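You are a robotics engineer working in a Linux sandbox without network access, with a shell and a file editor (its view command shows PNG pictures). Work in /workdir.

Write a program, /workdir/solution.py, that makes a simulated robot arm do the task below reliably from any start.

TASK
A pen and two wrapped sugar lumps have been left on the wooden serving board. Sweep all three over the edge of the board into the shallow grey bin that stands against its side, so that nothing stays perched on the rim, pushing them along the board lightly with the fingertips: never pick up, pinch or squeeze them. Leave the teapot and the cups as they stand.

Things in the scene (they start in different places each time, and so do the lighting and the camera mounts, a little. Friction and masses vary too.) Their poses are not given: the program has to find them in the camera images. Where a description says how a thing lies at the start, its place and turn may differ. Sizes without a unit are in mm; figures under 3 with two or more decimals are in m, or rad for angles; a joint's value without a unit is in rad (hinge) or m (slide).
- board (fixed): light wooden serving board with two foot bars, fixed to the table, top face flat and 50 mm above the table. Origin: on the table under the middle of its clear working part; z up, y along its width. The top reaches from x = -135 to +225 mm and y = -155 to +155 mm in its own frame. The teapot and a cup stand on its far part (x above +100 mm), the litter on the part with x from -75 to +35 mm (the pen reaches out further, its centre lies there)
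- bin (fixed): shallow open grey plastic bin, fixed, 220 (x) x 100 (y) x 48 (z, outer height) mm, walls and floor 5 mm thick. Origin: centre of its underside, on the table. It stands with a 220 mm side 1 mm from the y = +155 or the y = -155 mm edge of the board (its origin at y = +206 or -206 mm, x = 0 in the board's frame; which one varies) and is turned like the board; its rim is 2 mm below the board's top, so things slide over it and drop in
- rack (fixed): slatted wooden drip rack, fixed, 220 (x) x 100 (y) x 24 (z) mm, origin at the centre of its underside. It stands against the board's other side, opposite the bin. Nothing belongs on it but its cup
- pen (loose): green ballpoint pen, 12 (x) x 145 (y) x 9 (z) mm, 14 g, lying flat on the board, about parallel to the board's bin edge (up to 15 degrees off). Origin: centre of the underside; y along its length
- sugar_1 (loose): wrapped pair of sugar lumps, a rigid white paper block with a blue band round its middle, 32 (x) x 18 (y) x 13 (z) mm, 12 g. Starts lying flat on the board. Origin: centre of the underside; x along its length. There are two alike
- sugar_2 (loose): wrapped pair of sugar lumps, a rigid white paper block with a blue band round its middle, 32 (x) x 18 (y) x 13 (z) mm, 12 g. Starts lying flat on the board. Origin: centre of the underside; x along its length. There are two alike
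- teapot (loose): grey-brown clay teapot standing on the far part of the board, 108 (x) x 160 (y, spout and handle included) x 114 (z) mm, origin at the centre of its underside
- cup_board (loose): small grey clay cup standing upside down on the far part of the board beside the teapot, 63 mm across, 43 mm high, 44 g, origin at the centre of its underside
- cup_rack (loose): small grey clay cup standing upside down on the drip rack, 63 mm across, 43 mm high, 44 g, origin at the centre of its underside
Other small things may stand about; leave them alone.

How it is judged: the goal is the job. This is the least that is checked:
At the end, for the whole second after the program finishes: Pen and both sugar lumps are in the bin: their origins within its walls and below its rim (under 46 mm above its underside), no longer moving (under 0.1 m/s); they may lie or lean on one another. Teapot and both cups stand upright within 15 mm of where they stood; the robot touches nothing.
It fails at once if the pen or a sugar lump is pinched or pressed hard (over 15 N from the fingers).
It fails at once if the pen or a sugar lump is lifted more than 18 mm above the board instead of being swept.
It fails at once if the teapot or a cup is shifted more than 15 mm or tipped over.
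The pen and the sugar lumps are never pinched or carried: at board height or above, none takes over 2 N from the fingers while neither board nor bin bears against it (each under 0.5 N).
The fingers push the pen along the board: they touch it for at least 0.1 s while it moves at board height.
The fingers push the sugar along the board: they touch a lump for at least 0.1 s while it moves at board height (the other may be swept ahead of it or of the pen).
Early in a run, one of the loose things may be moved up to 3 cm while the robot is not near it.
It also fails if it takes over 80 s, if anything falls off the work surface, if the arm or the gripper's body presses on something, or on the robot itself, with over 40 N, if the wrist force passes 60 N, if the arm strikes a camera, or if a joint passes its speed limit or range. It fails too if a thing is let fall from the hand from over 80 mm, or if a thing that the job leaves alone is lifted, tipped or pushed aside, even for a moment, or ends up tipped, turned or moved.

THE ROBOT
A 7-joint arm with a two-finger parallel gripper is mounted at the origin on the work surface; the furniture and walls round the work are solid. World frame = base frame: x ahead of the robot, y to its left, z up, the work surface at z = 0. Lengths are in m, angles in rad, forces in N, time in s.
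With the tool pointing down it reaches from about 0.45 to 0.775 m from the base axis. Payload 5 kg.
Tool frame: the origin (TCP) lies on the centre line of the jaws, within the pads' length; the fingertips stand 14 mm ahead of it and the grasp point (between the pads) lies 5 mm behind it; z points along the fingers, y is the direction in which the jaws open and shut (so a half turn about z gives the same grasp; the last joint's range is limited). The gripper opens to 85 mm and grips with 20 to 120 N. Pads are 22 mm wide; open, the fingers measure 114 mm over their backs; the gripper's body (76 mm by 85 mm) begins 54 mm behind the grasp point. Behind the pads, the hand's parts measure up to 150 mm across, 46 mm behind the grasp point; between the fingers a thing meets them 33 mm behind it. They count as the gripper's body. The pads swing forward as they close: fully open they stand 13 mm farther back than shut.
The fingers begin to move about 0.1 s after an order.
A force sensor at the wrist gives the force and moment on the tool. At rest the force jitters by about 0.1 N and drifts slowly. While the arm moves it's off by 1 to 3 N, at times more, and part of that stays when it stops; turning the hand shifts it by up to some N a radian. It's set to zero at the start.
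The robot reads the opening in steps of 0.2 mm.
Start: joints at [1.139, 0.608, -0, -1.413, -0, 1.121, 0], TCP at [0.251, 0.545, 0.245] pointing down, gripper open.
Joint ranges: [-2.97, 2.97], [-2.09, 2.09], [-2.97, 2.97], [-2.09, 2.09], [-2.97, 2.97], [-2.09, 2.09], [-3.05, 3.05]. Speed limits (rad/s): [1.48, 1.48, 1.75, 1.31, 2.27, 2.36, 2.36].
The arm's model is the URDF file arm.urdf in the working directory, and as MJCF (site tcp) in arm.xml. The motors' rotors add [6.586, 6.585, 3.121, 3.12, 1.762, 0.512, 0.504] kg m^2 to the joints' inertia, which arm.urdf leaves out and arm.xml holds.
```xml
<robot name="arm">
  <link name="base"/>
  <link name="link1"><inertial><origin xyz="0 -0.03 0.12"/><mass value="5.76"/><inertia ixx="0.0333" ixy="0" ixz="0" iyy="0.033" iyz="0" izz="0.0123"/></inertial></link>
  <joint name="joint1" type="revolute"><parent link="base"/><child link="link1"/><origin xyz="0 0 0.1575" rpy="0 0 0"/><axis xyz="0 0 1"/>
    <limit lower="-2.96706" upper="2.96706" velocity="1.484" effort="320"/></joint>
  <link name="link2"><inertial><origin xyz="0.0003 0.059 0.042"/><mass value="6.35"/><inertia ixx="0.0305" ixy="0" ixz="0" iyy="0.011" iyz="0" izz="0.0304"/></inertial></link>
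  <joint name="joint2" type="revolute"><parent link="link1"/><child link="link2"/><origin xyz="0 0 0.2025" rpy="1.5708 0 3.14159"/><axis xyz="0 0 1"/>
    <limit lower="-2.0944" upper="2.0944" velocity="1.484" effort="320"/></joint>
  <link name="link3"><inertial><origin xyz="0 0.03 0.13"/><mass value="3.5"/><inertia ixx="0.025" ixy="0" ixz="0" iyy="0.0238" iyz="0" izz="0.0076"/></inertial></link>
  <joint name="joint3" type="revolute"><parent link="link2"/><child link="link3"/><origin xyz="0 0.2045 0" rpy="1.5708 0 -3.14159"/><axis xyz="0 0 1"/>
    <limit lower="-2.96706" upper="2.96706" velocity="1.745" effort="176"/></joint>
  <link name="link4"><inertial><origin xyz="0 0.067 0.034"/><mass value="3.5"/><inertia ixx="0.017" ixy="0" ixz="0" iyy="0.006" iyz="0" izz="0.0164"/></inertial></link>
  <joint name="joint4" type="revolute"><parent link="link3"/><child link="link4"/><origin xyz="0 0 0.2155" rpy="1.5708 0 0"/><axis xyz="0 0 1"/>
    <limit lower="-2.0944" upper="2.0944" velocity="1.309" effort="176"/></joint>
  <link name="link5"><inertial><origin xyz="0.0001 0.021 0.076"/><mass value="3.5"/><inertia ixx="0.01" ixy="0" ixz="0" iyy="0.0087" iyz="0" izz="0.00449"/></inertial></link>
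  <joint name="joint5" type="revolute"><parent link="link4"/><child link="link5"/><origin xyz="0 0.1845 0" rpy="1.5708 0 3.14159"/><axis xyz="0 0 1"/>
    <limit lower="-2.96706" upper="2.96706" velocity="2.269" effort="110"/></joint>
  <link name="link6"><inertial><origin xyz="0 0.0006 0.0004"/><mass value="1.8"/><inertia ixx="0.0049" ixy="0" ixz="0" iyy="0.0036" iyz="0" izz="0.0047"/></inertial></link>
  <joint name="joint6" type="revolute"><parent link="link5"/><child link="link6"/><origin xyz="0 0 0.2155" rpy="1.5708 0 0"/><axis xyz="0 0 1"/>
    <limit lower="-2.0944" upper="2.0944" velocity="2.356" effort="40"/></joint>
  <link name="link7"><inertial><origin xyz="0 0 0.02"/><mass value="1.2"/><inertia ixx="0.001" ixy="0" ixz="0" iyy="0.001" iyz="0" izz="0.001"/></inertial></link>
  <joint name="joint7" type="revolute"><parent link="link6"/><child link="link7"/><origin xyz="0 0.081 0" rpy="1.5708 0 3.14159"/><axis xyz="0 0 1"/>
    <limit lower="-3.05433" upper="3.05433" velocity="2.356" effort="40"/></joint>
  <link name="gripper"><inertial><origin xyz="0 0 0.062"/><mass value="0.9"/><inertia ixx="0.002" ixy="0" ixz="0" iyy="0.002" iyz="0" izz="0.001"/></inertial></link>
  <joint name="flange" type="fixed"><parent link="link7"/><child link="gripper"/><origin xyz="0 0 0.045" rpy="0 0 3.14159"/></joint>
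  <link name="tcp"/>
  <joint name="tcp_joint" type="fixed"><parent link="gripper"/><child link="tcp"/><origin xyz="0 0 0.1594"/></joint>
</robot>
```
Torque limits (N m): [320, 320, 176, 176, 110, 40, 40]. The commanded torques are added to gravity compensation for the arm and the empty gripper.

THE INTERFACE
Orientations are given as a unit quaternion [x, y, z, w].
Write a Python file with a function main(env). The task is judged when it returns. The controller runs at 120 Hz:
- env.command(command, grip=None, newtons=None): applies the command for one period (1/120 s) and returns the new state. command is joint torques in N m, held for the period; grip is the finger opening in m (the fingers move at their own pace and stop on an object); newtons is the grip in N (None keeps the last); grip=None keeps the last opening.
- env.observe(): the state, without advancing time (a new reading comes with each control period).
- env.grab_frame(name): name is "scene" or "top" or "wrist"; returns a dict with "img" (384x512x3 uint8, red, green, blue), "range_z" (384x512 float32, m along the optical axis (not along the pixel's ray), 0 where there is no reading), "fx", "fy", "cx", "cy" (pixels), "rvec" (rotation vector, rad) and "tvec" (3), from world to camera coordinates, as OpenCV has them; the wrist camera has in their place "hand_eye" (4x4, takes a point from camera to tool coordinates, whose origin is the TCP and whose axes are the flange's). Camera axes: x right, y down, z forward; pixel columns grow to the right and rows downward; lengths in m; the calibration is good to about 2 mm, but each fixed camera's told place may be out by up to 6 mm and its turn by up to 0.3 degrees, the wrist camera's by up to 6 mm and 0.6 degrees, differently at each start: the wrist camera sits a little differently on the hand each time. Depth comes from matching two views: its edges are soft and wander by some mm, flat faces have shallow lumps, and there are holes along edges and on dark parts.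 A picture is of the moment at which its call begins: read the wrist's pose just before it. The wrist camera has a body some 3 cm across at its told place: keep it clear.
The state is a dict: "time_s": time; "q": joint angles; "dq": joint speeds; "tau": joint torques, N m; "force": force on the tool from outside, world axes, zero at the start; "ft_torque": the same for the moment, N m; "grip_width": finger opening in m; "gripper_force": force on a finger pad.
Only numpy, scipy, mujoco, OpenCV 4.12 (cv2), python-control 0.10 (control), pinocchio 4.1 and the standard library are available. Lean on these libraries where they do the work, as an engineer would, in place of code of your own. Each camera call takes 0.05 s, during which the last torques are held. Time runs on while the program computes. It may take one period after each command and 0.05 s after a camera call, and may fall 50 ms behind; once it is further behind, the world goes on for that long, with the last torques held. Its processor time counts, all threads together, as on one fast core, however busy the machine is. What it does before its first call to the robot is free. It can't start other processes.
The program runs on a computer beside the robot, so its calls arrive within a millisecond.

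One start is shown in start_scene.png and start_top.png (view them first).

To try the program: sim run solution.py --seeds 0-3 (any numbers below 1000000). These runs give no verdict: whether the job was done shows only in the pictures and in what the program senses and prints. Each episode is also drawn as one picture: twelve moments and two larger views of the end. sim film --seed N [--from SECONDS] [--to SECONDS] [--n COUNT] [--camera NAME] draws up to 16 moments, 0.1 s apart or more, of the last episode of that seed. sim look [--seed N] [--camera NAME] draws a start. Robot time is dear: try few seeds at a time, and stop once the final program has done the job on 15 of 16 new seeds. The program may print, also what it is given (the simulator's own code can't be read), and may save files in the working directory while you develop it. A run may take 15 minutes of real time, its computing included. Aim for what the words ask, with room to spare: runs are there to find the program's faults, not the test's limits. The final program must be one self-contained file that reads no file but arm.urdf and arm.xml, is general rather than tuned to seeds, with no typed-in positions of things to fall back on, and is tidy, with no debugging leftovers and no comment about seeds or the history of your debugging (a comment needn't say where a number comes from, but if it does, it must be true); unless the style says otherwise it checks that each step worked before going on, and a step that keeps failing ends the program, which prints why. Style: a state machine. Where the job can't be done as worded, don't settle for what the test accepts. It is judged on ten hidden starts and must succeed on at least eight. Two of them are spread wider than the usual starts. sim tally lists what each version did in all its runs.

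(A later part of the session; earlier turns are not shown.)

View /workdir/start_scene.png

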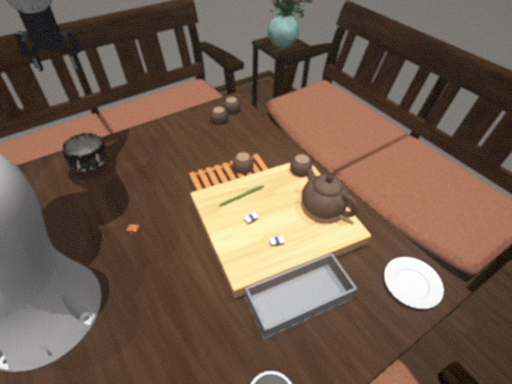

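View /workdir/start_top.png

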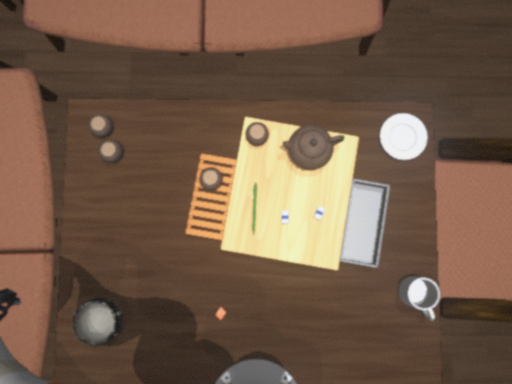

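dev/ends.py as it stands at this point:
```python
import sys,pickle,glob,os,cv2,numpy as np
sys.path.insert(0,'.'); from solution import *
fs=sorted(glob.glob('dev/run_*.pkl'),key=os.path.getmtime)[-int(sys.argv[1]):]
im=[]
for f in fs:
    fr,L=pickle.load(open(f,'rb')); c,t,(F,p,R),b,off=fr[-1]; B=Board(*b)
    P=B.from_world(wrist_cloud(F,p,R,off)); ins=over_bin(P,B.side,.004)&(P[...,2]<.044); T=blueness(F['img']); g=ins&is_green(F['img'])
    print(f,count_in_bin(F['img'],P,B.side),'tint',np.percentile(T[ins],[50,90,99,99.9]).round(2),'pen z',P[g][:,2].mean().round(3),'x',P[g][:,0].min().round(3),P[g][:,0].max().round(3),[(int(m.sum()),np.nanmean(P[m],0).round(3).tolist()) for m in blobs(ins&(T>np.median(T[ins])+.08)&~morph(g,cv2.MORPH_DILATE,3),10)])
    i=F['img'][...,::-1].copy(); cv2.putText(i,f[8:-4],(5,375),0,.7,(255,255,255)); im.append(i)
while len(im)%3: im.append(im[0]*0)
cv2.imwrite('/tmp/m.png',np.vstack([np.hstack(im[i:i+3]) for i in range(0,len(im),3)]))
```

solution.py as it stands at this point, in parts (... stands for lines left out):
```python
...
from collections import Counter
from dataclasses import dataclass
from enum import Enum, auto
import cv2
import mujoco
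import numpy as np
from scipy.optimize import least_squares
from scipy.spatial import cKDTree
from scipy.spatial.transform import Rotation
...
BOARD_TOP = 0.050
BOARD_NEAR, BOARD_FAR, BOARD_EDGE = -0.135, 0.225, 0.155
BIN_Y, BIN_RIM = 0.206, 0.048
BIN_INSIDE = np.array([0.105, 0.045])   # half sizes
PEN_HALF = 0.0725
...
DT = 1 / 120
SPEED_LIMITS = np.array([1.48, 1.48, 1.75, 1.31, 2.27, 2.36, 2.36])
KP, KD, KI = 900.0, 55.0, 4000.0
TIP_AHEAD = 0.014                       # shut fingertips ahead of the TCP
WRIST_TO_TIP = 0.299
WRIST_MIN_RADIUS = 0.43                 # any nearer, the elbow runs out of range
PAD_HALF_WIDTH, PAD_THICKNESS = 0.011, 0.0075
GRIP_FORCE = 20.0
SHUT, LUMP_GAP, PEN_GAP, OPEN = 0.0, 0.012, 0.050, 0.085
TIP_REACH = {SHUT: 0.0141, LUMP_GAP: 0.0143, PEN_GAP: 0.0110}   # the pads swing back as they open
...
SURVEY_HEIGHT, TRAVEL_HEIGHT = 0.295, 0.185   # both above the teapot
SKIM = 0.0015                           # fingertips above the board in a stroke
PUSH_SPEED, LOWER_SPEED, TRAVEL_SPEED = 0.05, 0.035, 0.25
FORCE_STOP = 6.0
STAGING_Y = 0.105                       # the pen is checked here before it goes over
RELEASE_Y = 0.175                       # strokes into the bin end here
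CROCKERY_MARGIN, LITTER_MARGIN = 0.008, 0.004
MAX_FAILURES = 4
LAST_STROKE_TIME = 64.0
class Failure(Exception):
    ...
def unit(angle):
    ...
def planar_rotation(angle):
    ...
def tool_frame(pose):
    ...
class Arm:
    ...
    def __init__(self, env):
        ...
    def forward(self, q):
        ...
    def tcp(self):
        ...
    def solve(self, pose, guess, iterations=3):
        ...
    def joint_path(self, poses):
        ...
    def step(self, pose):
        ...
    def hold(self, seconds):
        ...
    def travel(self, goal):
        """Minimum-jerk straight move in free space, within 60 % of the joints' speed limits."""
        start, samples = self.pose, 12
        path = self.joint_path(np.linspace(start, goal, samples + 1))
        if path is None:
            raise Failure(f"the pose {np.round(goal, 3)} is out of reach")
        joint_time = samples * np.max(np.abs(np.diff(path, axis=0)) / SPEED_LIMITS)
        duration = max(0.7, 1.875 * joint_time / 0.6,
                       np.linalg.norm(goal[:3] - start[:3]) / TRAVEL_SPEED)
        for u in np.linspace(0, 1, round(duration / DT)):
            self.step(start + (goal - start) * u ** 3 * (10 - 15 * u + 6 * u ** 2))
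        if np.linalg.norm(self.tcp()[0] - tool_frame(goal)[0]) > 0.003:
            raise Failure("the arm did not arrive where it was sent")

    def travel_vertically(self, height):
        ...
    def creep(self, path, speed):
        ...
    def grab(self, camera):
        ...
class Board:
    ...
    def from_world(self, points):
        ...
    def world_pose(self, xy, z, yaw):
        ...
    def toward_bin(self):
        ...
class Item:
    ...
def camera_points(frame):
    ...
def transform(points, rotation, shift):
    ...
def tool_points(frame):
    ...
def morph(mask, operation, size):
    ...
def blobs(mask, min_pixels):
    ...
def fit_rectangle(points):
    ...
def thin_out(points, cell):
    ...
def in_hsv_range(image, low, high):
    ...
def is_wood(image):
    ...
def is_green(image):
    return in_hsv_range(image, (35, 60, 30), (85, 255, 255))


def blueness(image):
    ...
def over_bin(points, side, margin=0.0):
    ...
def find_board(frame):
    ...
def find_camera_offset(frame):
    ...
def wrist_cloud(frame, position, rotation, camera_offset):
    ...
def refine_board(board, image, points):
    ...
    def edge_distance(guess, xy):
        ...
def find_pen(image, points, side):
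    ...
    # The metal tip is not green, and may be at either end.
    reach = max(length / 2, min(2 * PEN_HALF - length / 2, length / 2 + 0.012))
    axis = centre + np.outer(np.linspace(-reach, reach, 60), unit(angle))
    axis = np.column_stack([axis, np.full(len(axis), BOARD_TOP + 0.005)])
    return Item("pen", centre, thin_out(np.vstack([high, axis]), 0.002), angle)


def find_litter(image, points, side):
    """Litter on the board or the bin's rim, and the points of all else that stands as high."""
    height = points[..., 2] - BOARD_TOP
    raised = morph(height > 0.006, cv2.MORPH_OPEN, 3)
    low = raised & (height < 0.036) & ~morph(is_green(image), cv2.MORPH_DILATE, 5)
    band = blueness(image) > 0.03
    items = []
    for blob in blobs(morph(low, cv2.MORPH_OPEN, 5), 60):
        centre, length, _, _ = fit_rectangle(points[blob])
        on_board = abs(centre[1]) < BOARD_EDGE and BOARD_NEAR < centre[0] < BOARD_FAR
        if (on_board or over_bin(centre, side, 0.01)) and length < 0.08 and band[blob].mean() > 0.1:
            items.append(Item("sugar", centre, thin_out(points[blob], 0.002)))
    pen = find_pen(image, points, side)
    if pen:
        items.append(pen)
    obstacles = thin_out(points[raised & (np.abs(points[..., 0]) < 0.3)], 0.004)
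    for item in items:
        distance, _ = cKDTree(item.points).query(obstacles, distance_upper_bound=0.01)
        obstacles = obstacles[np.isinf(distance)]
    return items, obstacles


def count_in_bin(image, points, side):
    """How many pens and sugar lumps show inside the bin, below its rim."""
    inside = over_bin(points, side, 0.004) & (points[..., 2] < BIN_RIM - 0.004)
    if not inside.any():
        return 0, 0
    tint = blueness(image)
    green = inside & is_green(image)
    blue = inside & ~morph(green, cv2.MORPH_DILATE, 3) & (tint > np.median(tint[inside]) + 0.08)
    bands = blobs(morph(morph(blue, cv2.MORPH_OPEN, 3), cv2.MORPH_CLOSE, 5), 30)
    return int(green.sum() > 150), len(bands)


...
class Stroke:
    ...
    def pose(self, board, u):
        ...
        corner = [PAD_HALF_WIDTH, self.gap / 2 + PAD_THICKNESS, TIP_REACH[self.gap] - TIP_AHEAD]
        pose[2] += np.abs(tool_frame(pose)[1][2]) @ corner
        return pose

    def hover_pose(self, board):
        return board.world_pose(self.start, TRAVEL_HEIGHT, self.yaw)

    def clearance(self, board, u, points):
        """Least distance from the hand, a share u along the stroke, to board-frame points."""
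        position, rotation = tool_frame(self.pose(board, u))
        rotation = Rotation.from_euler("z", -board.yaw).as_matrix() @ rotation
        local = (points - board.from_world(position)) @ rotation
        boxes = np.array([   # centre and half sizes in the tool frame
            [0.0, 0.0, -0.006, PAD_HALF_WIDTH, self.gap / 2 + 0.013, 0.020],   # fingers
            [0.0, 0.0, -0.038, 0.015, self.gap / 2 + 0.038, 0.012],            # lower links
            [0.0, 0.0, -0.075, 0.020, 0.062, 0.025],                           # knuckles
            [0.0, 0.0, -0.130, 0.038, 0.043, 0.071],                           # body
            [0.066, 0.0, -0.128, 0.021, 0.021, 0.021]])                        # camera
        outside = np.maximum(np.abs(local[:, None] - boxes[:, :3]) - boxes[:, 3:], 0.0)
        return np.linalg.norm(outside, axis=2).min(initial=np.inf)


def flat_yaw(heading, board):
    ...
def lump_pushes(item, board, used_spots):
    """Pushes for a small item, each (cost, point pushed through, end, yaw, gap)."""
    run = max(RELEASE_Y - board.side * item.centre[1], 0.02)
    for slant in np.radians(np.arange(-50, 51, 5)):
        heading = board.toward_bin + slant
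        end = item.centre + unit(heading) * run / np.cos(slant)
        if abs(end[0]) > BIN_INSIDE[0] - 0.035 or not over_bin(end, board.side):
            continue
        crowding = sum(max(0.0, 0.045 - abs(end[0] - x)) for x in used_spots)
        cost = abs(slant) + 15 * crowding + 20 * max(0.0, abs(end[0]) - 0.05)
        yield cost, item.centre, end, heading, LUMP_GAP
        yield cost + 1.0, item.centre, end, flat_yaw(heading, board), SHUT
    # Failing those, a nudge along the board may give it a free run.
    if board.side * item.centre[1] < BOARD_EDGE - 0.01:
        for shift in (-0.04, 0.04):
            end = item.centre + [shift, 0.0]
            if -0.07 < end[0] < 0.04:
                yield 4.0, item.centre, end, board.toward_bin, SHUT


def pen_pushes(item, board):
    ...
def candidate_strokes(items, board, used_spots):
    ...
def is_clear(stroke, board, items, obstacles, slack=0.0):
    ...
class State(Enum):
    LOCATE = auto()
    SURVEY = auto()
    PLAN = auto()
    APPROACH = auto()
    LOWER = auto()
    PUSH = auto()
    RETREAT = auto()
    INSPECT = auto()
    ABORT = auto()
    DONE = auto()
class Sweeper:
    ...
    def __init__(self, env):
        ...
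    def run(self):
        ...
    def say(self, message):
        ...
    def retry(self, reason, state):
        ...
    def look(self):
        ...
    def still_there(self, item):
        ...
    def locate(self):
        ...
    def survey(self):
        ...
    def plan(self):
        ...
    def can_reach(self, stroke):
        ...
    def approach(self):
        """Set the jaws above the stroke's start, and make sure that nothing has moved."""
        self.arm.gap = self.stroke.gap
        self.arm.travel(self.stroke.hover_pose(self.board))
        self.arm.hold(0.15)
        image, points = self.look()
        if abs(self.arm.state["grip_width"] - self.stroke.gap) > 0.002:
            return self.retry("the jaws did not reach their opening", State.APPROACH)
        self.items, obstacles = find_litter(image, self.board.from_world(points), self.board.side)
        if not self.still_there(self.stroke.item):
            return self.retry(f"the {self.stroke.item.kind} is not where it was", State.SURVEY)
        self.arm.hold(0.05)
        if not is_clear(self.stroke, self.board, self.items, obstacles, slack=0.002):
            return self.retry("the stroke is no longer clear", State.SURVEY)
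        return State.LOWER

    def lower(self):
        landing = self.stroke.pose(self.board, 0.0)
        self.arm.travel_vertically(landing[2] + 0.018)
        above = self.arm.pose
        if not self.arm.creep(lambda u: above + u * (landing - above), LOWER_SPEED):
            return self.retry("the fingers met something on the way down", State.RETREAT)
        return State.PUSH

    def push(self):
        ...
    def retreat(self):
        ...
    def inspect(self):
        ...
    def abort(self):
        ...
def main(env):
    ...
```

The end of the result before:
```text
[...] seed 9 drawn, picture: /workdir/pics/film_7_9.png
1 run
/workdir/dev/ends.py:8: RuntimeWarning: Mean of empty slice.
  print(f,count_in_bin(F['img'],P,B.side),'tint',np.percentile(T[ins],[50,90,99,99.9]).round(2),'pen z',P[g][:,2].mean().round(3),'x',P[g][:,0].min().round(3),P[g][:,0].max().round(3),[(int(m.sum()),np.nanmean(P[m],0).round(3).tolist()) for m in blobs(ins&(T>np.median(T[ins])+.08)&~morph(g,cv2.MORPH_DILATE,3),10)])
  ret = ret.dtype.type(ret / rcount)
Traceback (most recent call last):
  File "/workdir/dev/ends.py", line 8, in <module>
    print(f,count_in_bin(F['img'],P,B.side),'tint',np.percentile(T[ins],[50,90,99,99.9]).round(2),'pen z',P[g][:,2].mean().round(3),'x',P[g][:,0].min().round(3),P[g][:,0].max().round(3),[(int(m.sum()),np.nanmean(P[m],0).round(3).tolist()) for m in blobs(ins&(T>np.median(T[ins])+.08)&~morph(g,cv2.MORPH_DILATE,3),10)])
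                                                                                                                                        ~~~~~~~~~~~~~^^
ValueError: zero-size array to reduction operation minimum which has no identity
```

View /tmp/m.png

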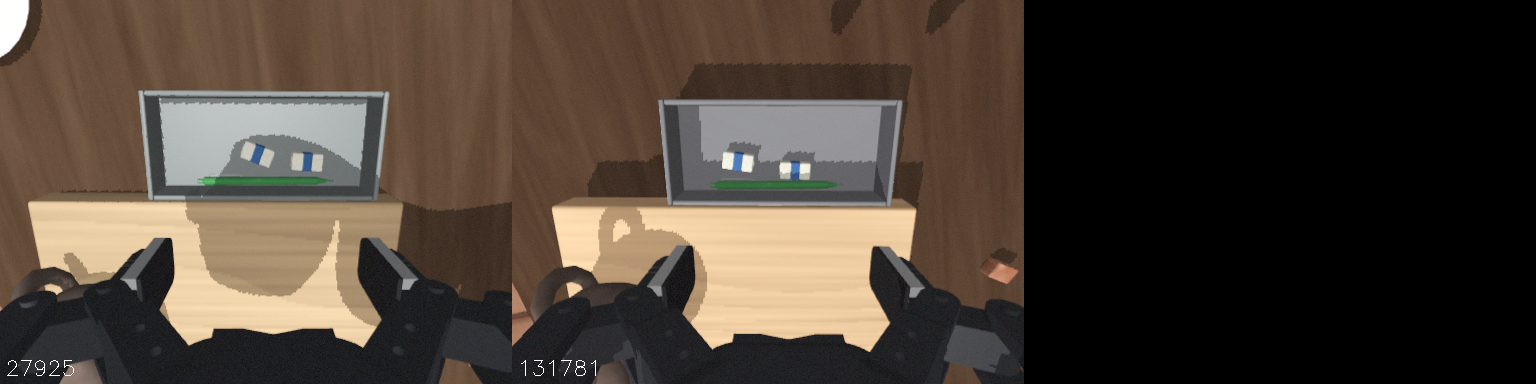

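```bash
cd /workdir; cat > /tmp/v.py <<'EOF'
import sys,pickle,glob,os,cv2,numpy as np
sys.path.insert(0,'.'); from solution import *
for f in sorted(glob.glob('dev/run_*.pkl'),key=os.path.getmtime)[-3:]:
  fr,L=pickle.load(open(f,'rb')); print(f)
  for c,t,(F,p,R),b,off in fr[3:]:
    B=Board(*b); P=B.from_world(wrist_cloud(F,p,R,off)); it,_=find_litter(F['img'],P,B.side)
    print(round(t,1),p[2].round(2),[(i.kind,(i.centre*1e3).round().tolist(),round(fit_rectangle(i.points)[1]*1e3)) for i in it])
im=[]
for c,t,(F,p,R),b,off in fr[4:6]:
    i=F['img'][...,::-1].copy(); i[np.isnan(wrist_cloud(F,p,R,off)[...,0]),0]=255; im.append(i)
cv2.imwrite('/tmp/m.png',np.hstack(im))
EOF
python3 /tmp/v.py
```

View /tmp/m.png

```text
dev/run_27925.pkl
6.3 0.2 [('sugar', [-24.0, 91.0], 35), ('sugar', [-41.0, -88.0], 35), ('pen', [-15.0, -8.0], 151)]
14.7 0.31 [('sugar', [-23.0, 91.0], 33), ('pen', [-14.0, -8.0], 152)]
16.0 0.2 [('pen', [-14.0, -8.0], 151)]
20.9 0.31 [('sugar', [-23.0, 92.0], 34), ('pen', [2.0, -8.0], 151)]
22.0 0.2 [('sugar', [-24.0, 91.0], 35), ('pen', [2.0, -9.0], 151)]
28.3 0.31 [('sugar', [-23.0, 91.0], 33), ('pen', [-0.0, -107.0], 152)]
29.3 0.2 [('pen', [-0.0, -107.0], 151)]
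35.4 0.31 [('sugar', [-24.0, 91.0], 34)]
37.5 0.2 [('sugar', [-25.0, 89.0], 34)]
49.6 0.31 []
50.5 0.2 []
dev/run_131781.pkl
5.9 0.2 [('sugar', [-5.0, 94.0], 33), ('sugar', [-19.0, -83.0], 34), ('pen', [-18.0, 0.0], 152)]
14.3 0.31 [('sugar', [-4.0, 95.0], 33), ('pen', [-17.0, 1.0], 152)]
15.5 0.2 [('sugar', [-4.0, 85.0], 26), ('pen', [-16.0, -0.0], 152)]
20.4 0.31 [('sugar', [-4.0, 94.0], 35), ('pen', [1.0, -3.0], 151)]
21.4 0.2 [('sugar', [-4.0, 95.0], 33), ('pen', [2.0, -3.0], 151)]
27.9 0.31 [('sugar', [-3.0, 94.0], 34), ('pen', [2.0, -107.0], 151)]
29.0 0.2 [('pen', [1.0, -107.0], 151)]
35.0 0.31 [('sugar', [-4.0, 95.0], 34)]
37.4 0.2 [('sugar', [-5.0, 92.0], 35)]
49.7 0.31 []
50.6 0.2 []
dev/run_273469.pkl
4.5 0.2 [('sugar', [-43.0, -4.0], 24), ('pen', [-5.0, -94.0], 152)]
5.3 0.31 [('sugar', [-48.0, -6.0], 33), ('sugar', [-4.0, 88.0], 33), ('pen', [-4.0, -94.0], 153)]
6.4 0.2 [('sugar', [-46.0, -6.0], 31), ('pen', [-20.0, -99.0], 130)]
7.2 0.31 [('sugar', [-48.0, -7.0], 33), ('sugar', [-4.0, 88.0], 32), ('pen', [-4.0, -95.0], 153)]
8.3 0.2 [('sugar', [-47.0, -6.0], 31), ('pen', [-20.0, -99.0], 129)]
9.2 0.31 [('sugar', [-48.0, -8.0], 34), ('sugar', [-4.0, 88.0], 33), ('pen', [-4.0, -95.0], 153)]
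10.2 0.2 [('sugar', [-47.0, -5.0], 30), ('pen', [-21.0, -99.0], 128)]
```

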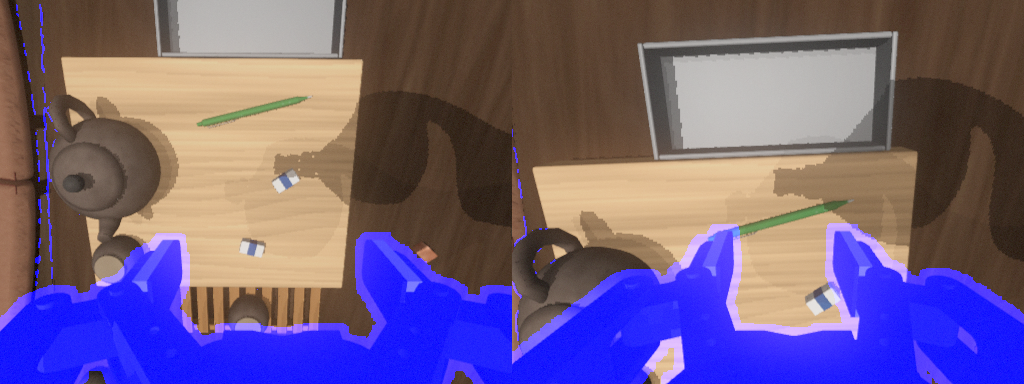

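```bash
cd /workdir; python3 - <<'EOF'
s=open('solution.py').read()
s=s.replace('''    def clearance(self, board, u, points):''','''    def viewing_pose(self, board):
        """The hover pose, drawn back if need be so that the fingers hide none of the item."""
        behind = np.max((self.start - self.item.points[:, :2]) @ unit(self.yaw))
        xy = self.start - unit(self.yaw) * max(0.0, behind - 0.01)
        return board.world_pose(xy, TRAVEL_HEIGHT, self.yaw)

    def clearance(self, board, u, points):''')
s=s.replace('''        self.arm.travel(self.stroke.hover_pose(self.board))
        self.arm.hold(0.15)''','''        self.arm.travel(self.stroke.viewing_pose(self.board))
        self.arm.hold(0.15)''')
s=s.replace('''        landing = self.stroke.pose(self.board, 0.0)
''','''        landing = self.stroke.pose(self.board, 0.0)
        self.arm.travel(self.stroke.hover_pose(self.board))
''')
s=s.replace('''        start, samples = self.pose, 12
''','''        start, samples = self.pose, 12
        if np.allclose(start, goal):
            return
''')
open('solution.py','w').write(s)
EOF
cat solution.py dev/tail.py dev/force.py > dev/forced.py; sim run dev/forced.py --seeds 9; python3 dev/ends.py 1
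```

```text
seed 9: ran (57.18 s)
  peaks (forces smoothed over 0.04 s; joint_speed as a share of its limit): {'wrist_N': 4.15, 'joint_speed': 0.56}
  printed:
        survey [0.5255 0.0171] 0.147 -1 [('sugar', [-48.0, -7.0], 0), ('sugar', [-4.0, 87.0], 0), ('pen', [-4.0, -94.0], 13)]
    [  4.5 s] the pen is not where it was; trying again
        survey [0.5253 0.0175] 0.143 -1 [('sugar', [-48.0, -7.0], 0), ('sugar', [-4.0, 88.0], 0), ('pen', [-4.0, -94.0], 14)]
    [  8.8 s] pushing the pen at [-0.004 -0.094], fingers to [-0.001 -0.059]
        creep err mm [0.02 0.03 0.03] dF 1.35 pad 0.06 gap 0.05 r 0.549 clear 0.044
        survey [0.5255 0.0173] 0.142 -1 [('sugar', [-48.0, -7.0], 0), ('sugar', [-4.0, 88.0], 0), ('pen', [3.0, -44.0], -3)]
    [ 15.4 s] pushing the pen at [ 0.003 -0.044], fingers to [ 0.013 -0.09 ]
        creep err mm [0.03 0.03 0.02] dF 1.3 pad 0.06 gap 0.05 r 0.544 clear 0.026
        survey [0.5251 0.0175] 0.143 -1 [('sugar', [-48.0, -8.0], 0), ('sugar', [-4.0, 88.0], 0), ('pen', [-0.0, -107.0], -3)]
    [ 22.0 s] pushing the pen at [-0.    -0.107], fingers to [-0.    -0.175]
        creep err mm [0.02 0.04 0.03] dF 1.34 pad 0.05 gap 0.05 r 0.539 clear 0.048
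        survey [0.525  0.0176] 0.145 -1 [('sugar', [-48.0, -8.0], 0), ('sugar', [-3.0, 88.0], 0)]
    [ 30.0 s] pushing the sugar at [-0.048 -0.008], fingers to [-0.008 -0.008]
        creep err mm [0.03 0.03 0.02] dF 1.32 pad 0.05 gap 0.0 r 0.44 clear 0.054
        survey [0.5254 0.0174] 0.143 -1 [('sugar', [22.0, -2.0], 0), ('sugar', [-4.0, 88.0], 0)]
    [ 36.7 s] pushing the sugar at [ 0.022 -0.002], fingers to [ 0.022 -0.175]
        creep err mm [0.03 0.04 0.03] dF 1.26 pad 0.05 gap 0.012 r 0.545 clear 0.025
        survey [0.5255 0.0175] 0.142 -1 [('sugar', [-4.0, 88.0], 0)]
    [ 46.2 s] pushing the sugar at [-0.004  0.088], fingers to [-0.027 -0.175]
        creep err mm [0.03 0.03 0.02] dF 1.08 pad 0.09 gap 0.012 r 0.525 clear 0.051
        survey [0.5255 0.0177] 0.142 -1 []
    [ 55.9 s] done: the pen and both sugar lumps are in the bin
    dev/run_273469.pkl max gap 0.058 offset [0.00019255 0.0026043  0.        ] top board (array([0.53240477, 0.02184421]), np.float64(0.13824132994513705), -1)
seed 9 drawn, picture: /workdir/pics/film_8_9.png
1 run
dev/run_273469.pkl (1, 2) tint [-0.01 -0.01  0.11  0.25] pen z 0.013 x -0.072 0.064 [(131, [0.011, -0.178, 0.022]), (123, [-0.029, -0.179, 0.022])]
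```

```bash
cd /workdir; python3 - <<'EOF'
s=open('solution.py').read()
a='''        for shift in (-0.04, 0.04):
            end = item.centre + [shift, 0.0]
            if -0.07 < end[0] < 0.04:
                yield 4.0, item.centre, end, board.toward_bin, SHUT
'''
assert a in s
s=s.replace(a,'''        lead = 0.03   # of the item's centre ahead of the fingers' centre
        for direction in (-1, 1):
            end = item.centre + [0.015 * direction, 0.0]
            if -0.08 < end[0] + lead * direction < 0.045:
                yield 4.0, item.centre, end, board.toward_bin, SHUT
''')
open('solution.py','w').write(s)
EOF
cat > dev/sheet.py <<'EOF'
import sys,glob,os,cv2,numpy as np
im=[]
for s in range(int(sys.argv[1]),int(sys.argv[2])+1):
    i=cv2.imread(max(glob.glob(f'pics/film_*_{s}.png'),key=os.path.getmtime))[675:]
    i=cv2.resize(i,None,fx=.7,fy=.7,interpolation=cv2.INTER_AREA); cv2.putText(i,str(s),(5,300),0,.8,(255,255,255),2); im.append(i)
cv2.imwrite('/tmp/s.png',np.vstack([np.hstack(im[i:i+2]) for i in range(0,len(im),2)]))
EOF
sim run solution.py --seeds 100-105; python3 dev/sheet.py 100 105
```

View /tmp/s.png

```text
seed 100: ran (39.21 s)
  peaks (forces smoothed over 0.04 s; joint_speed as a share of its limit): {'wrist_N': 4.21, 'joint_speed': 0.6}
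  printed:
    [  5.6 s] pushing the sugar at [-0.02   0.098], fingers to [-0.02   0.175]
    [ 13.0 s] pushing the pen at [-0.031  0.001], fingers to [-0.004  0.091]
    [ 20.8 s] pushing the pen at [0.003 0.104], fingers to [0.003 0.175]
    [ 28.1 s] pushing the sugar at [-0.022 -0.083], fingers to [0.024 0.175]
    [ 37.9 s] done: the pen and both sugar lumps are in the bin
seed 101: ran (40.54 s)
  peaks (forces smoothed over 0.04 s; joint_speed as a share of its limit): {'wrist_N': 4.2, 'joint_speed': 0.58}
  printed:
    [  6.8 s] pushing the sugar at [-0.017  0.088], fingers to [-0.017  0.175]
    [ 14.4 s] pushing the pen at [-0.008  0.   ], fingers to [-0.001  0.09 ]
    [ 22.1 s] pushing the pen at [0.001 0.105], fingers to [0.001 0.175]
    [ 29.3 s] pushing the sugar at [-0.03  -0.089], fingers to [0.041 0.175]
    [ 39.2 s] done: the pen and both sugar lumps are in the bin
seed 102: ran (33.87 s)
  peaks (forces smoothed over 0.04 s; joint_speed as a share of its limit): {'wrist_N': 4.13, 'joint_speed': 0.58}
  printed:
    [  6.2 s] pushing the pen at [0.013 0.097], fingers to [0.013 0.175]
    [ 13.7 s] pushing the sugar at [-0.031  0.004], fingers to [-0.031  0.175]
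    [ 22.9 s] pushing the sugar at [-0.008 -0.084], fingers to [0.015 0.175]
    [ 32.6 s] done: the pen and both sugar lumps are in the bin
seed 103: ran (35.18 s)
  peaks (forces smoothed over 0.04 s; joint_speed as a share of its limit): {'wrist_N': 4.16, 'joint_speed': 0.58}
  printed:
    [  3.9 s] the pen is not where it was; trying again
    [  7.4 s] pushing the pen at [-0.008 -0.097], fingers to [-0.008 -0.175]
    [ 14.8 s] pushing the sugar at [-0.007 -0.   ], fingers to [-0.007 -0.175]
    [ 24.2 s] pushing the sugar at [-0.044  0.088], fingers to [-0.044 -0.175]
    [ 33.9 s] done: the pen and both sugar lumps are in the bin
seed 104: ran (40.08 s)
  peaks (forces smoothed over 0.04 s; joint_speed as a share of its limit): {'wrist_N': 4.21, 'joint_speed': 0.54}
  printed:
    [  6.5 s] pushing the sugar at [-0.018 -0.089], fingers to [-0.018 -0.175]
    [ 14.1 s] pushing the pen at [-0.015  0.002], fingers to [-0.002 -0.09 ]
    [ 21.8 s] pushing the pen at [ 0.002 -0.106], fingers to [ 0.002 -0.175]
    [ 29.0 s] pushing the sugar at [-0.021  0.09 ], fingers to [ 0.025 -0.175]
    [ 38.8 s] done: the pen and both sugar lumps are in the bin
seed 105: ran (34.38 s)
  peaks (forces smoothed over 0.04 s; joint_speed as a share of its limit): {'wrist_N': 4.18, 'joint_speed': 0.56}
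  printed:
    [  6.5 s] pushing the pen at [-0.001 -0.089], fingers to [-0.001 -0.175]
    [ 14.0 s] pushing the sugar at [-0.007 -0.004], fingers to [-0.007 -0.175]
    [ 23.3 s] pushing the sugar at [-0.02   0.089], fingers to [-0.043 -0.175]
    [ 33.1 s] done: the pen and both sugar lumps are in the bin
seed 100 drawn, picture: /workdir/pics/film_14_100.png
seed 101 drawn, picture: /workdir/pics/film_14_101.png
seed 102 drawn, picture: /workdir/pics/film_14_102.png
seed 103 drawn, picture: /workdir/pics/film_14_103.png
seed 104 drawn, picture: /workdir/pics/film_14_104.png
seed 105 drawn, picture: /workdir/pics/film_14_105.png
6 run
```

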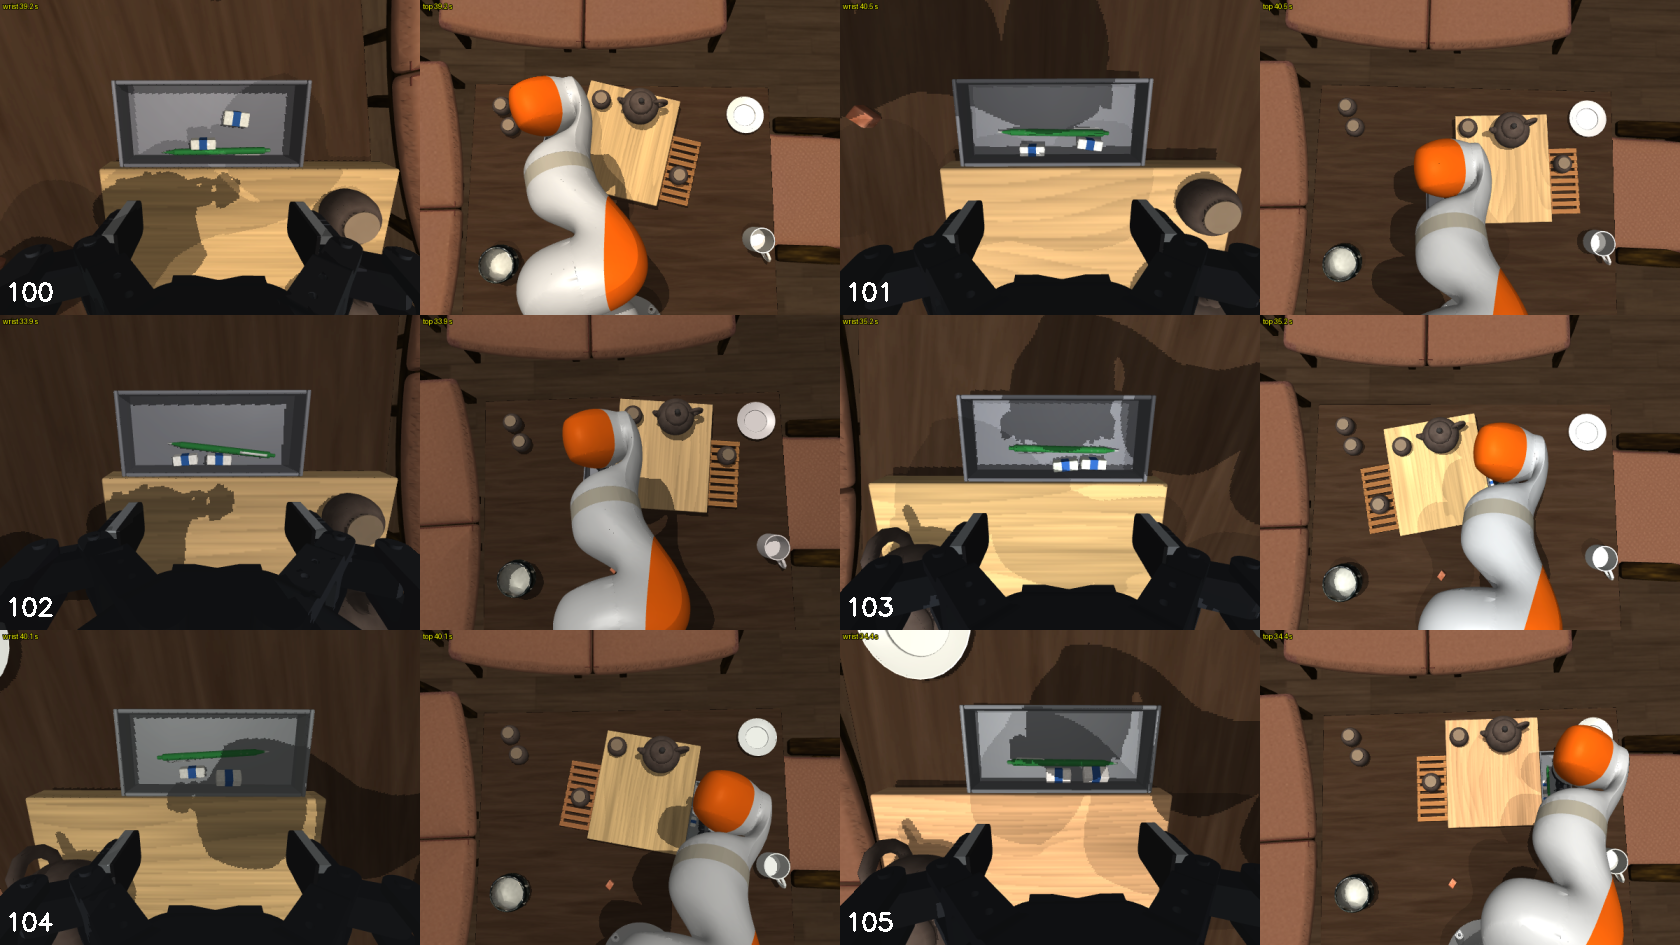

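```bash
cd /workdir; sim film --seed 103 --from 2.0 --to 5.0 --n 12 --camera wrist | tee /tmp/f; cp $(awk '{print $NF}' /tmp/f | tail -1) /tmp/f.png
for s in 103 104 105 $(seq 200 229); do echo $s $(sim look --seed $s --camera top | awk '{print $NF}'); done > /tmp/looks
python3 - <<'EOF'
import sys; sys.path.insert(0,'.')
from solution import *
for l in open('/tmp/looks'):
    s,f=l.split(); I=cv2.imread(f)[...,::-1].copy(); H=cv2.cvtColor(I,cv2.COLOR_RGB2HSV)
    b=blobs(morph((I[...,1]>140)&(H[...,1]>30)&(H[...,0]>12),cv2.MORPH_OPEN,9),3000)
    b=min(b,key=lambda m:np.linalg.norm(np.argwhere(m).mean(0)-[192,256])); b=morph(b,cv2.MORPH_ERODE,5)
    print(s,np.percentile(H[b],[1,50,99],axis=0).T.astype(int).tolist(),is_wood(I)[b].mean().round(3))
EOF
```

View /tmp/f.png

```text
picture: /workdir/pics/part_0_103.png
103 [[22, 27, 42], [58, 76, 97], [179, 240, 241]] 0.983
104 [[22, 24, 36], [69, 82, 99], [183, 244, 246]] 0.988
105 [[20, 23, 36], [63, 76, 102], [174, 244, 245]] 0.989
200 [[22, 24, 39], [69, 82, 105], [184, 244, 245]] 0.987
201 [[22, 25, 40], [54, 73, 95], [187, 242, 243]] 0.986
202 [[22, 25, 39], [76, 87, 107], [176, 243, 246]] 0.987
203 [[17, 24, 28], [66, 86, 114], [176, 245, 247]] 0.997
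204 [[19, 24, 36], [61, 77, 101], [179, 244, 246]] 0.988
205 [[15, 23, 34], [60, 81, 109], [187, 245, 247]] 0.989
206 [[17, 23, 37], [72, 81, 106], [182, 244, 246]] 0.988
207 [[21, 24, 45], [75, 87, 107], [175, 244, 246]] 0.984
208 [[22, 24, 34], [77, 87, 104], [180, 245, 246]] 0.989
209 [[20, 22, 31], [64, 78, 97], [185, 245, 247]] 0.991
210 [[19, 23, 34], [77, 91, 110], [185, 246, 246]] 0.989
211 [[18, 24, 44], [67, 82, 105], [174, 244, 247]] 0.985
212 [[20, 22, 25], [75, 88, 105], [192, 246, 247]] 0.996
213 [[20, 23, 31], [69, 84, 104], [190, 245, 246]] 0.991
214 [[20, 23, 29], [61, 78, 100], [182, 244, 245]] 0.992
215 [[21, 23, 36], [74, 86, 104], [176, 245, 247]] 0.989
216 [[18, 23, 36], [75, 85, 110], [181, 245, 246]] 0.989
217 [[19, 23, 34], [65, 80, 104], [185, 246, 247]] 0.989
218 [[17, 24, 38], [70, 83, 111], [173, 245, 245]] 0.988
219 [[18, 23, 28], [72, 91, 113], [207, 244, 246]] 0.999
220 [[16, 22, 27], [78, 91, 124], [191, 245, 247]] 0.993
221 [[22, 24, 30], [70, 84, 100], [190, 244, 246]] 0.992
222 [[18, 22, 29], [69, 85, 108], [187, 245, 247]] 0.992
223 [[17, 23, 43], [66, 80, 104], [177, 244, 247]] 0.985
224 [[20, 23, 27], [80, 94, 113], [183, 245, 247]] 0.993
225 [[21, 23, 33], [75, 90, 109], [184, 246, 247]] 0.99
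226 [[19, 23, 30], [78, 94, 114], [187, 246, 247]] 0.992
227 [[19, 22, 27], [73, 86, 101], [188, 245, 247]] 0.993
228 [[22, 23, 35], [76, 86, 106], [191, 244, 246]] 0.988
229 [[16, 23, 33], [80, 92, 117], [188, 245, 247]] 0.99
```

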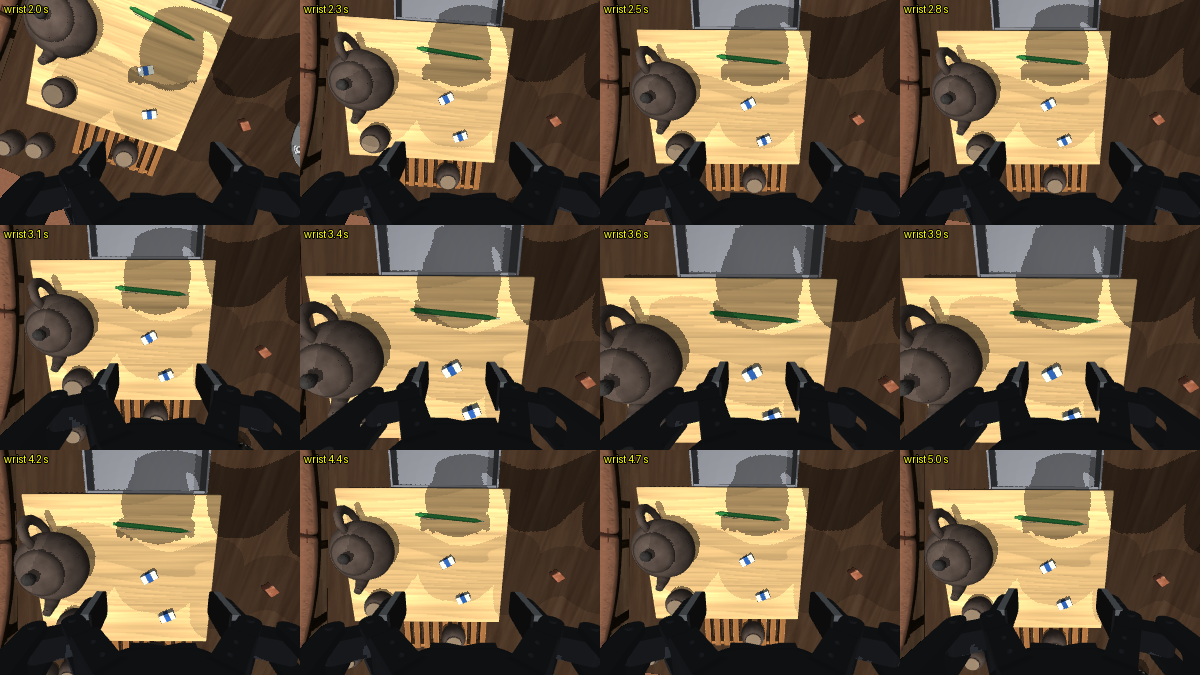

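```bash
cd /workdir; (cat solution.py dev/tail.py; echo "def hook(S): S.lower=lambda: State.DONE") > dev/forced.py; sim run dev/forced.py --seeds 103
cat > /tmp/v.py <<'EOF'
import sys,pickle,glob,os,cv2,numpy as np
sys.path.insert(0,'.'); from solution import *
f=max(glob.glob('dev/run_*.pkl'),key=os.path.getmtime); fr,L=pickle.load(open(f,'rb')); im=[];im2=[]
for c,t,(F,p,R),b,off in fr[2:5]:
    B=Board(*fr[3][3]); P=B.from_world(wrist_cloud(F,p,R,off)); it,_=find_litter(F['img'],P,B.side); H=cv2.cvtColor(F['img'],cv2.COLOR_RGB2HSV)
    print(round(t,1),p[2].round(2),[(i.kind,(i.centre*1e3).round().tolist(),round(fit_rectangle(i.points)[1]*1e3)) for i in it])
    print([(int(m.sum()),np.median(H[m],0).tolist()) for m in blobs(is_green(F['img'])&np.isfinite(P[...,2]),3)])
    i=F['img'][...,::-1].copy(); im.append(cv2.resize(i[60:190,160:360],None,fx=3,fy=3)); i[is_green(F['img'])]=(0,0,255); i[np.isnan(P[...,0])]=(255,0,0); im2.append(cv2.resize(i[60:190,160:360],None,fx=3,fy=3))
cv2.imwrite('/tmp/m.png',np.vstack([np.hstack(im),np.hstack(im2)]))
EOF
python3 /tmp/v.py
```

View /tmp/m.png

```text
seed 103: ran (7.12 s)
  peaks (forces smoothed over 0.04 s; joint_speed as a share of its limit): {'wrist_N': 2.96, 'joint_speed': 0.58}
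  printed:
        survey [0.5293 0.0997] 0.183 -1 [('sugar', [-7.0, -1.0], 0), ('sugar', [-44.0, 88.0], 0), ('pen', [-9.0, -97.0], -6)]
    [  3.9 s] the pen is not where it was; trying again
        survey [0.5288 0.0999] 0.179 -1 [('sugar', [-6.0, -0.0], 0), ('sugar', [-43.0, 88.0], 0), ('pen', [-8.0, -97.0], -5)]
    dev/run_125339.pkl max gap 0.058 offset [-0.00248246  0.00285698  0.        ] top board (array([0.53016418, 0.11290094]), np.float64(0.17921997220467478), -1)
seed 103 drawn, picture: /workdir/pics/film_15_103.png
1 run
2.8 0.31 [('sugar', [-7.0, -1.0], 33), ('sugar', [-44.0, 88.0], 33), ('pen', [-9.0, -97.0], 151)]
[(696, [45.0, 99.0, 113.0])]
3.9 0.2 [('sugar', [-7.0, 1.0], 35), ('pen', [-16.0, -96.0], 150)]
[(1039, [44.0, 99.0, 110.0]), (21, [43.0, 100.0, 143.0])]
4.7 0.31 [('sugar', [-7.0, 0.0], 34), ('sugar', [-43.0, 89.0], 33), ('pen', [-9.0, -97.0], 151)]
[(661, [44.0, 98.0, 113.0])]
```

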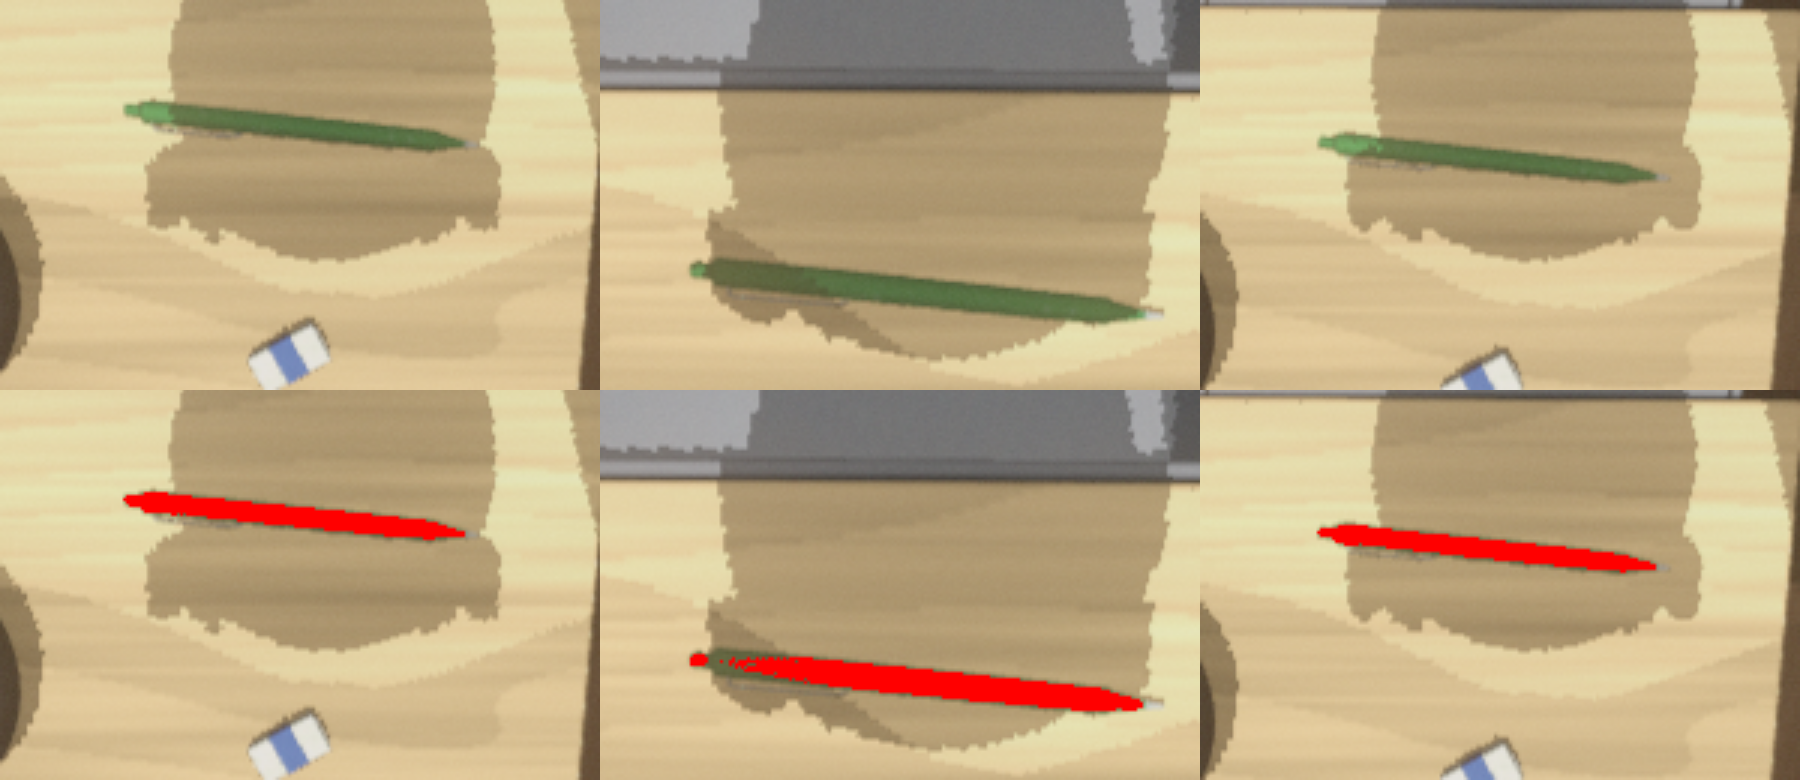

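```bash
cd /workdir; cat > /tmp/v.py <<'EOF'
import sys,pickle,glob,os,cv2,numpy as np
sys.path.insert(0,'.'); from solution import *
np.set_printoptions(precision=3,suppress=True,linewidth=200)
for f in sorted(glob.glob('dev/run_*.pkl'),key=os.path.getmtime):
  fr,L=pickle.load(open(f,'rb')); S=[];O=[];hp=[];hw=[];ho=[]
  for c,t,(F,p,R),b,off in fr[3:]:
    B=Board(*b); P=B.from_world(wrist_cloud(F,p,R,off)); I=F['img']; h=P[...,2]-.05; T=blueness(I); H=cv2.cvtColor(I,cv2.COLOR_RGB2HSV)
    low=morph(h>.006,cv2.MORPH_OPEN,3)&(h<.036)&~morph(is_green(I),cv2.MORPH_DILATE,5)
    for m in blobs(morph(low,cv2.MORPH_OPEN,5),60):
        c,l,w,_=fit_rectangle(P[m])
        if abs(c[1])<.155 and -.135<c[0]<.225: (S if c[0]<.06 else O).append([np.percentile(T[m],90),np.percentile(h[m],95),l,w,np.median(H[m][:,2]),np.percentile(T[m],90)-np.percentile(T[m],30)])
    near=morph(morph(is_green(I),cv2.MORPH_OPEN,2),cv2.MORPH_DILATE,13)
    k=~near&(H[...,2]<170)&(H[...,1]>60)&(abs(P[...,0])<.2)&(abs(P[...,1])<.175)&(h>-.002)
    if k.sum()>200: hw.append(np.percentile(H[k][:,0],99.9))
  S=np.array(S);O=np.array(O); print(f,'dark non-pen hue 99.9%',max(hw)); print('  sugar min',S.min(0),'max',S.max(0)); print('  other min',O.min(0),'max',O.max(0),len(O),(O[:,1]<.022).sum())
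EOF
python3 /tmp/v.py
```

```text
dev/run_233790.pkl dark non-pen hue 99.9% 109.0
  sugar min [  0.373   0.013   0.026   0.019 136.      0.407] max [  0.389   0.014   0.033   0.023 228.      0.422]
  other min [-0.113  0.035  0.039  0.014 54.     0.011] max [-0.103  0.036  0.068  0.05  84.     0.037] 9 0
dev/run_336012.pkl dark non-pen hue 99.9% 177.0
  sugar min [  0.406   0.014   0.032   0.02  190.      0.427] max [  0.417   0.014   0.034   0.022 197.      0.438]
  other min [-0.114  0.035  0.056  0.018 40.     0.008] max [ -0.099   0.035   0.068   0.047 103.      0.074] 12 0
dev/run_221830.pkl dark non-pen hue 99.9% 108.0
  sugar min [  0.072   0.013   0.02    0.012 156.      0.141] max [  0.314   0.014   0.033   0.022 227.      0.351]
  other min [-0.237  0.035  0.022  0.01  86.     0.01 ] max [ -0.162   0.036   0.083   0.053 116.      0.056] 12 0
dev/run_27925.pkl dark non-pen hue 99.9% 109.0
  sugar min [  0.393   0.014   0.033   0.019 174.      0.414] max [  0.405   0.014   0.035   0.022 222.      0.437]
  other min [-0.101  0.034  0.018  0.006 45.     0.008] max [-0.089  0.035  0.067  0.022 91.     0.091] 16 0
dev/run_131781.pkl dark non-pen hue 99.9% 177.0
  sugar min [  0.381   0.013   0.026   0.007 174.      0.415] max [  0.413   0.014   0.035   0.024 225.      0.451]
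  other min [-0.115  0.029  0.022  0.009 49.     0.012] max [-0.098  0.035  0.076  0.033 68.     0.06 ] 18 0
dev/run_273469.pkl dark non-pen hue 99.9% 115.0
  sugar min [  0.066   0.013   0.016   0.008 145.      0.113] max [  0.246   0.014   0.034   0.022 233.      0.276]
  other min [-0.2    0.034  0.018  0.008 58.     0.02 ] max [ -0.121   0.035   0.081   0.049 101.      0.057] 26 0
dev/run_125339.pkl dark non-pen hue 99.9% 113.0
  sugar min [  0.208   0.014   0.033   0.021 214.      0.235] max [  0.274   0.014   0.035   0.023 220.      0.298]
  other min [-0.175  0.034  0.026  0.011 70.     0.018] max [-0.129  0.035  0.049  0.022 90.     0.041] 4 0
```

```bash
cd /workdir; cp solution.py /tmp/old.py; python3 - <<'EOF'
s=open('solution.py').read()
s=s.replace('''    return in_hsv_range(image, (35, 60, 30), (85, 255, 255))
''','''    """In shadow, glare from the wood turns the pen olive, so dark pixels get a wider range."""
    return (in_hsv_range(image, (35, 60, 30), (85, 255, 255))
            | in_hsv_range(image, (28, 60, 30), (85, 255, 170)))
''')
s=s.replace('''def find_litter(image, points, side):''','''def is_lump(height, tint):
    """Whether a raised patch is plainly blue, or is low and has a band that glare has paled."""
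    paper, band = np.percentile(tint, [30, 90])
    return band > 0.03 or (band - paper > 0.05 and 0.011 < np.percentile(height, 95) < 0.022)


def find_litter(image, points, side):''')
s=s.replace("    band = blueness(image) > 0.03\n","    tint = blueness(image)\n")
s=s.replace('''        if (on_board or over_bin(centre, side, 0.01)) and length < 0.08 and band[blob].mean() > 0.1:
''','''        in_play = on_board or over_bin(centre, side, 0.01)
        if in_play and length < 0.08 and is_lump(height[blob], tint[blob]):
''')
open('solution.py','w').write(s)
EOF
cat > /tmp/v.py <<'EOF'
import sys,pickle,glob,os,cv2,numpy as np
sys.path[:0]=['.','/tmp']; import solution as new, old
from collections import Counter
C=Counter()
for f in sorted(glob.glob('dev/run_*.pkl')):
  fr,L=pickle.load(open(f,'rb'))
  for n,(c,t,(F,p,R),b,off) in enumerate(fr[3:]):
    B=new.Board(*b); P=B.from_world(new.wrist_cloud(F,p,R,off)); I=F['img']; ref=new.find_litter(I,P,B.side)[0]; C['frames']+=1
    for k in(0,.15,.3):
      J=cv2.addWeighted(I,1-k,cv2.GaussianBlur(I,(0,0),30),k,0)
      for M in(old,new):
        it=M.find_litter(J,P,B.side)[0]
        ok=len(it)==len(ref) and all(any(a.kind==r.kind and np.linalg.norm(a.centre-r.centre)<.004 for a in it) for r in ref)
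        if not ok:
            C[M.__name__,k]+=1
            if k==0 or M is new: print(f,round(t,1),M.__name__,k,[(i.kind,(i.centre*1e3).round().tolist()) for i in it],[(i.kind,(i.centre*1e3).round().tolist()) for i in ref])
  print(f,new.count_in_bin(I,P,B.side))
print(C)
EOF
python3 /tmp/v.py
```

```text
dev/run_125339.pkl 3.9 old 0 [('sugar', [-7.0, 1.0]), ('pen', [-16.0, -96.0])] [('sugar', [-7.0, 1.0]), ('pen', [-10.0, -97.0])]
dev/run_125339.pkl 3.9 solution 0.3 [('sugar', [-7.0, 1.0]), ('pen', [-14.0, -96.0])] [('sugar', [-7.0, 1.0]), ('pen', [-10.0, -97.0])]
dev/run_125339.pkl (0, 0)
dev/run_131781.pkl (1, 2)
dev/run_221830.pkl (1, 2)
dev/run_233790.pkl (1, 2)
dev/run_273469.pkl (1, 2)
dev/run_27925.pkl (1, 2)
dev/run_336012.pkl (1, 2)
Counter({'frames': 65, ('old', 0.3): 9, ('old', 0.15): 3, ('old', 0): 1, ('solution', 0.3): 1})
```

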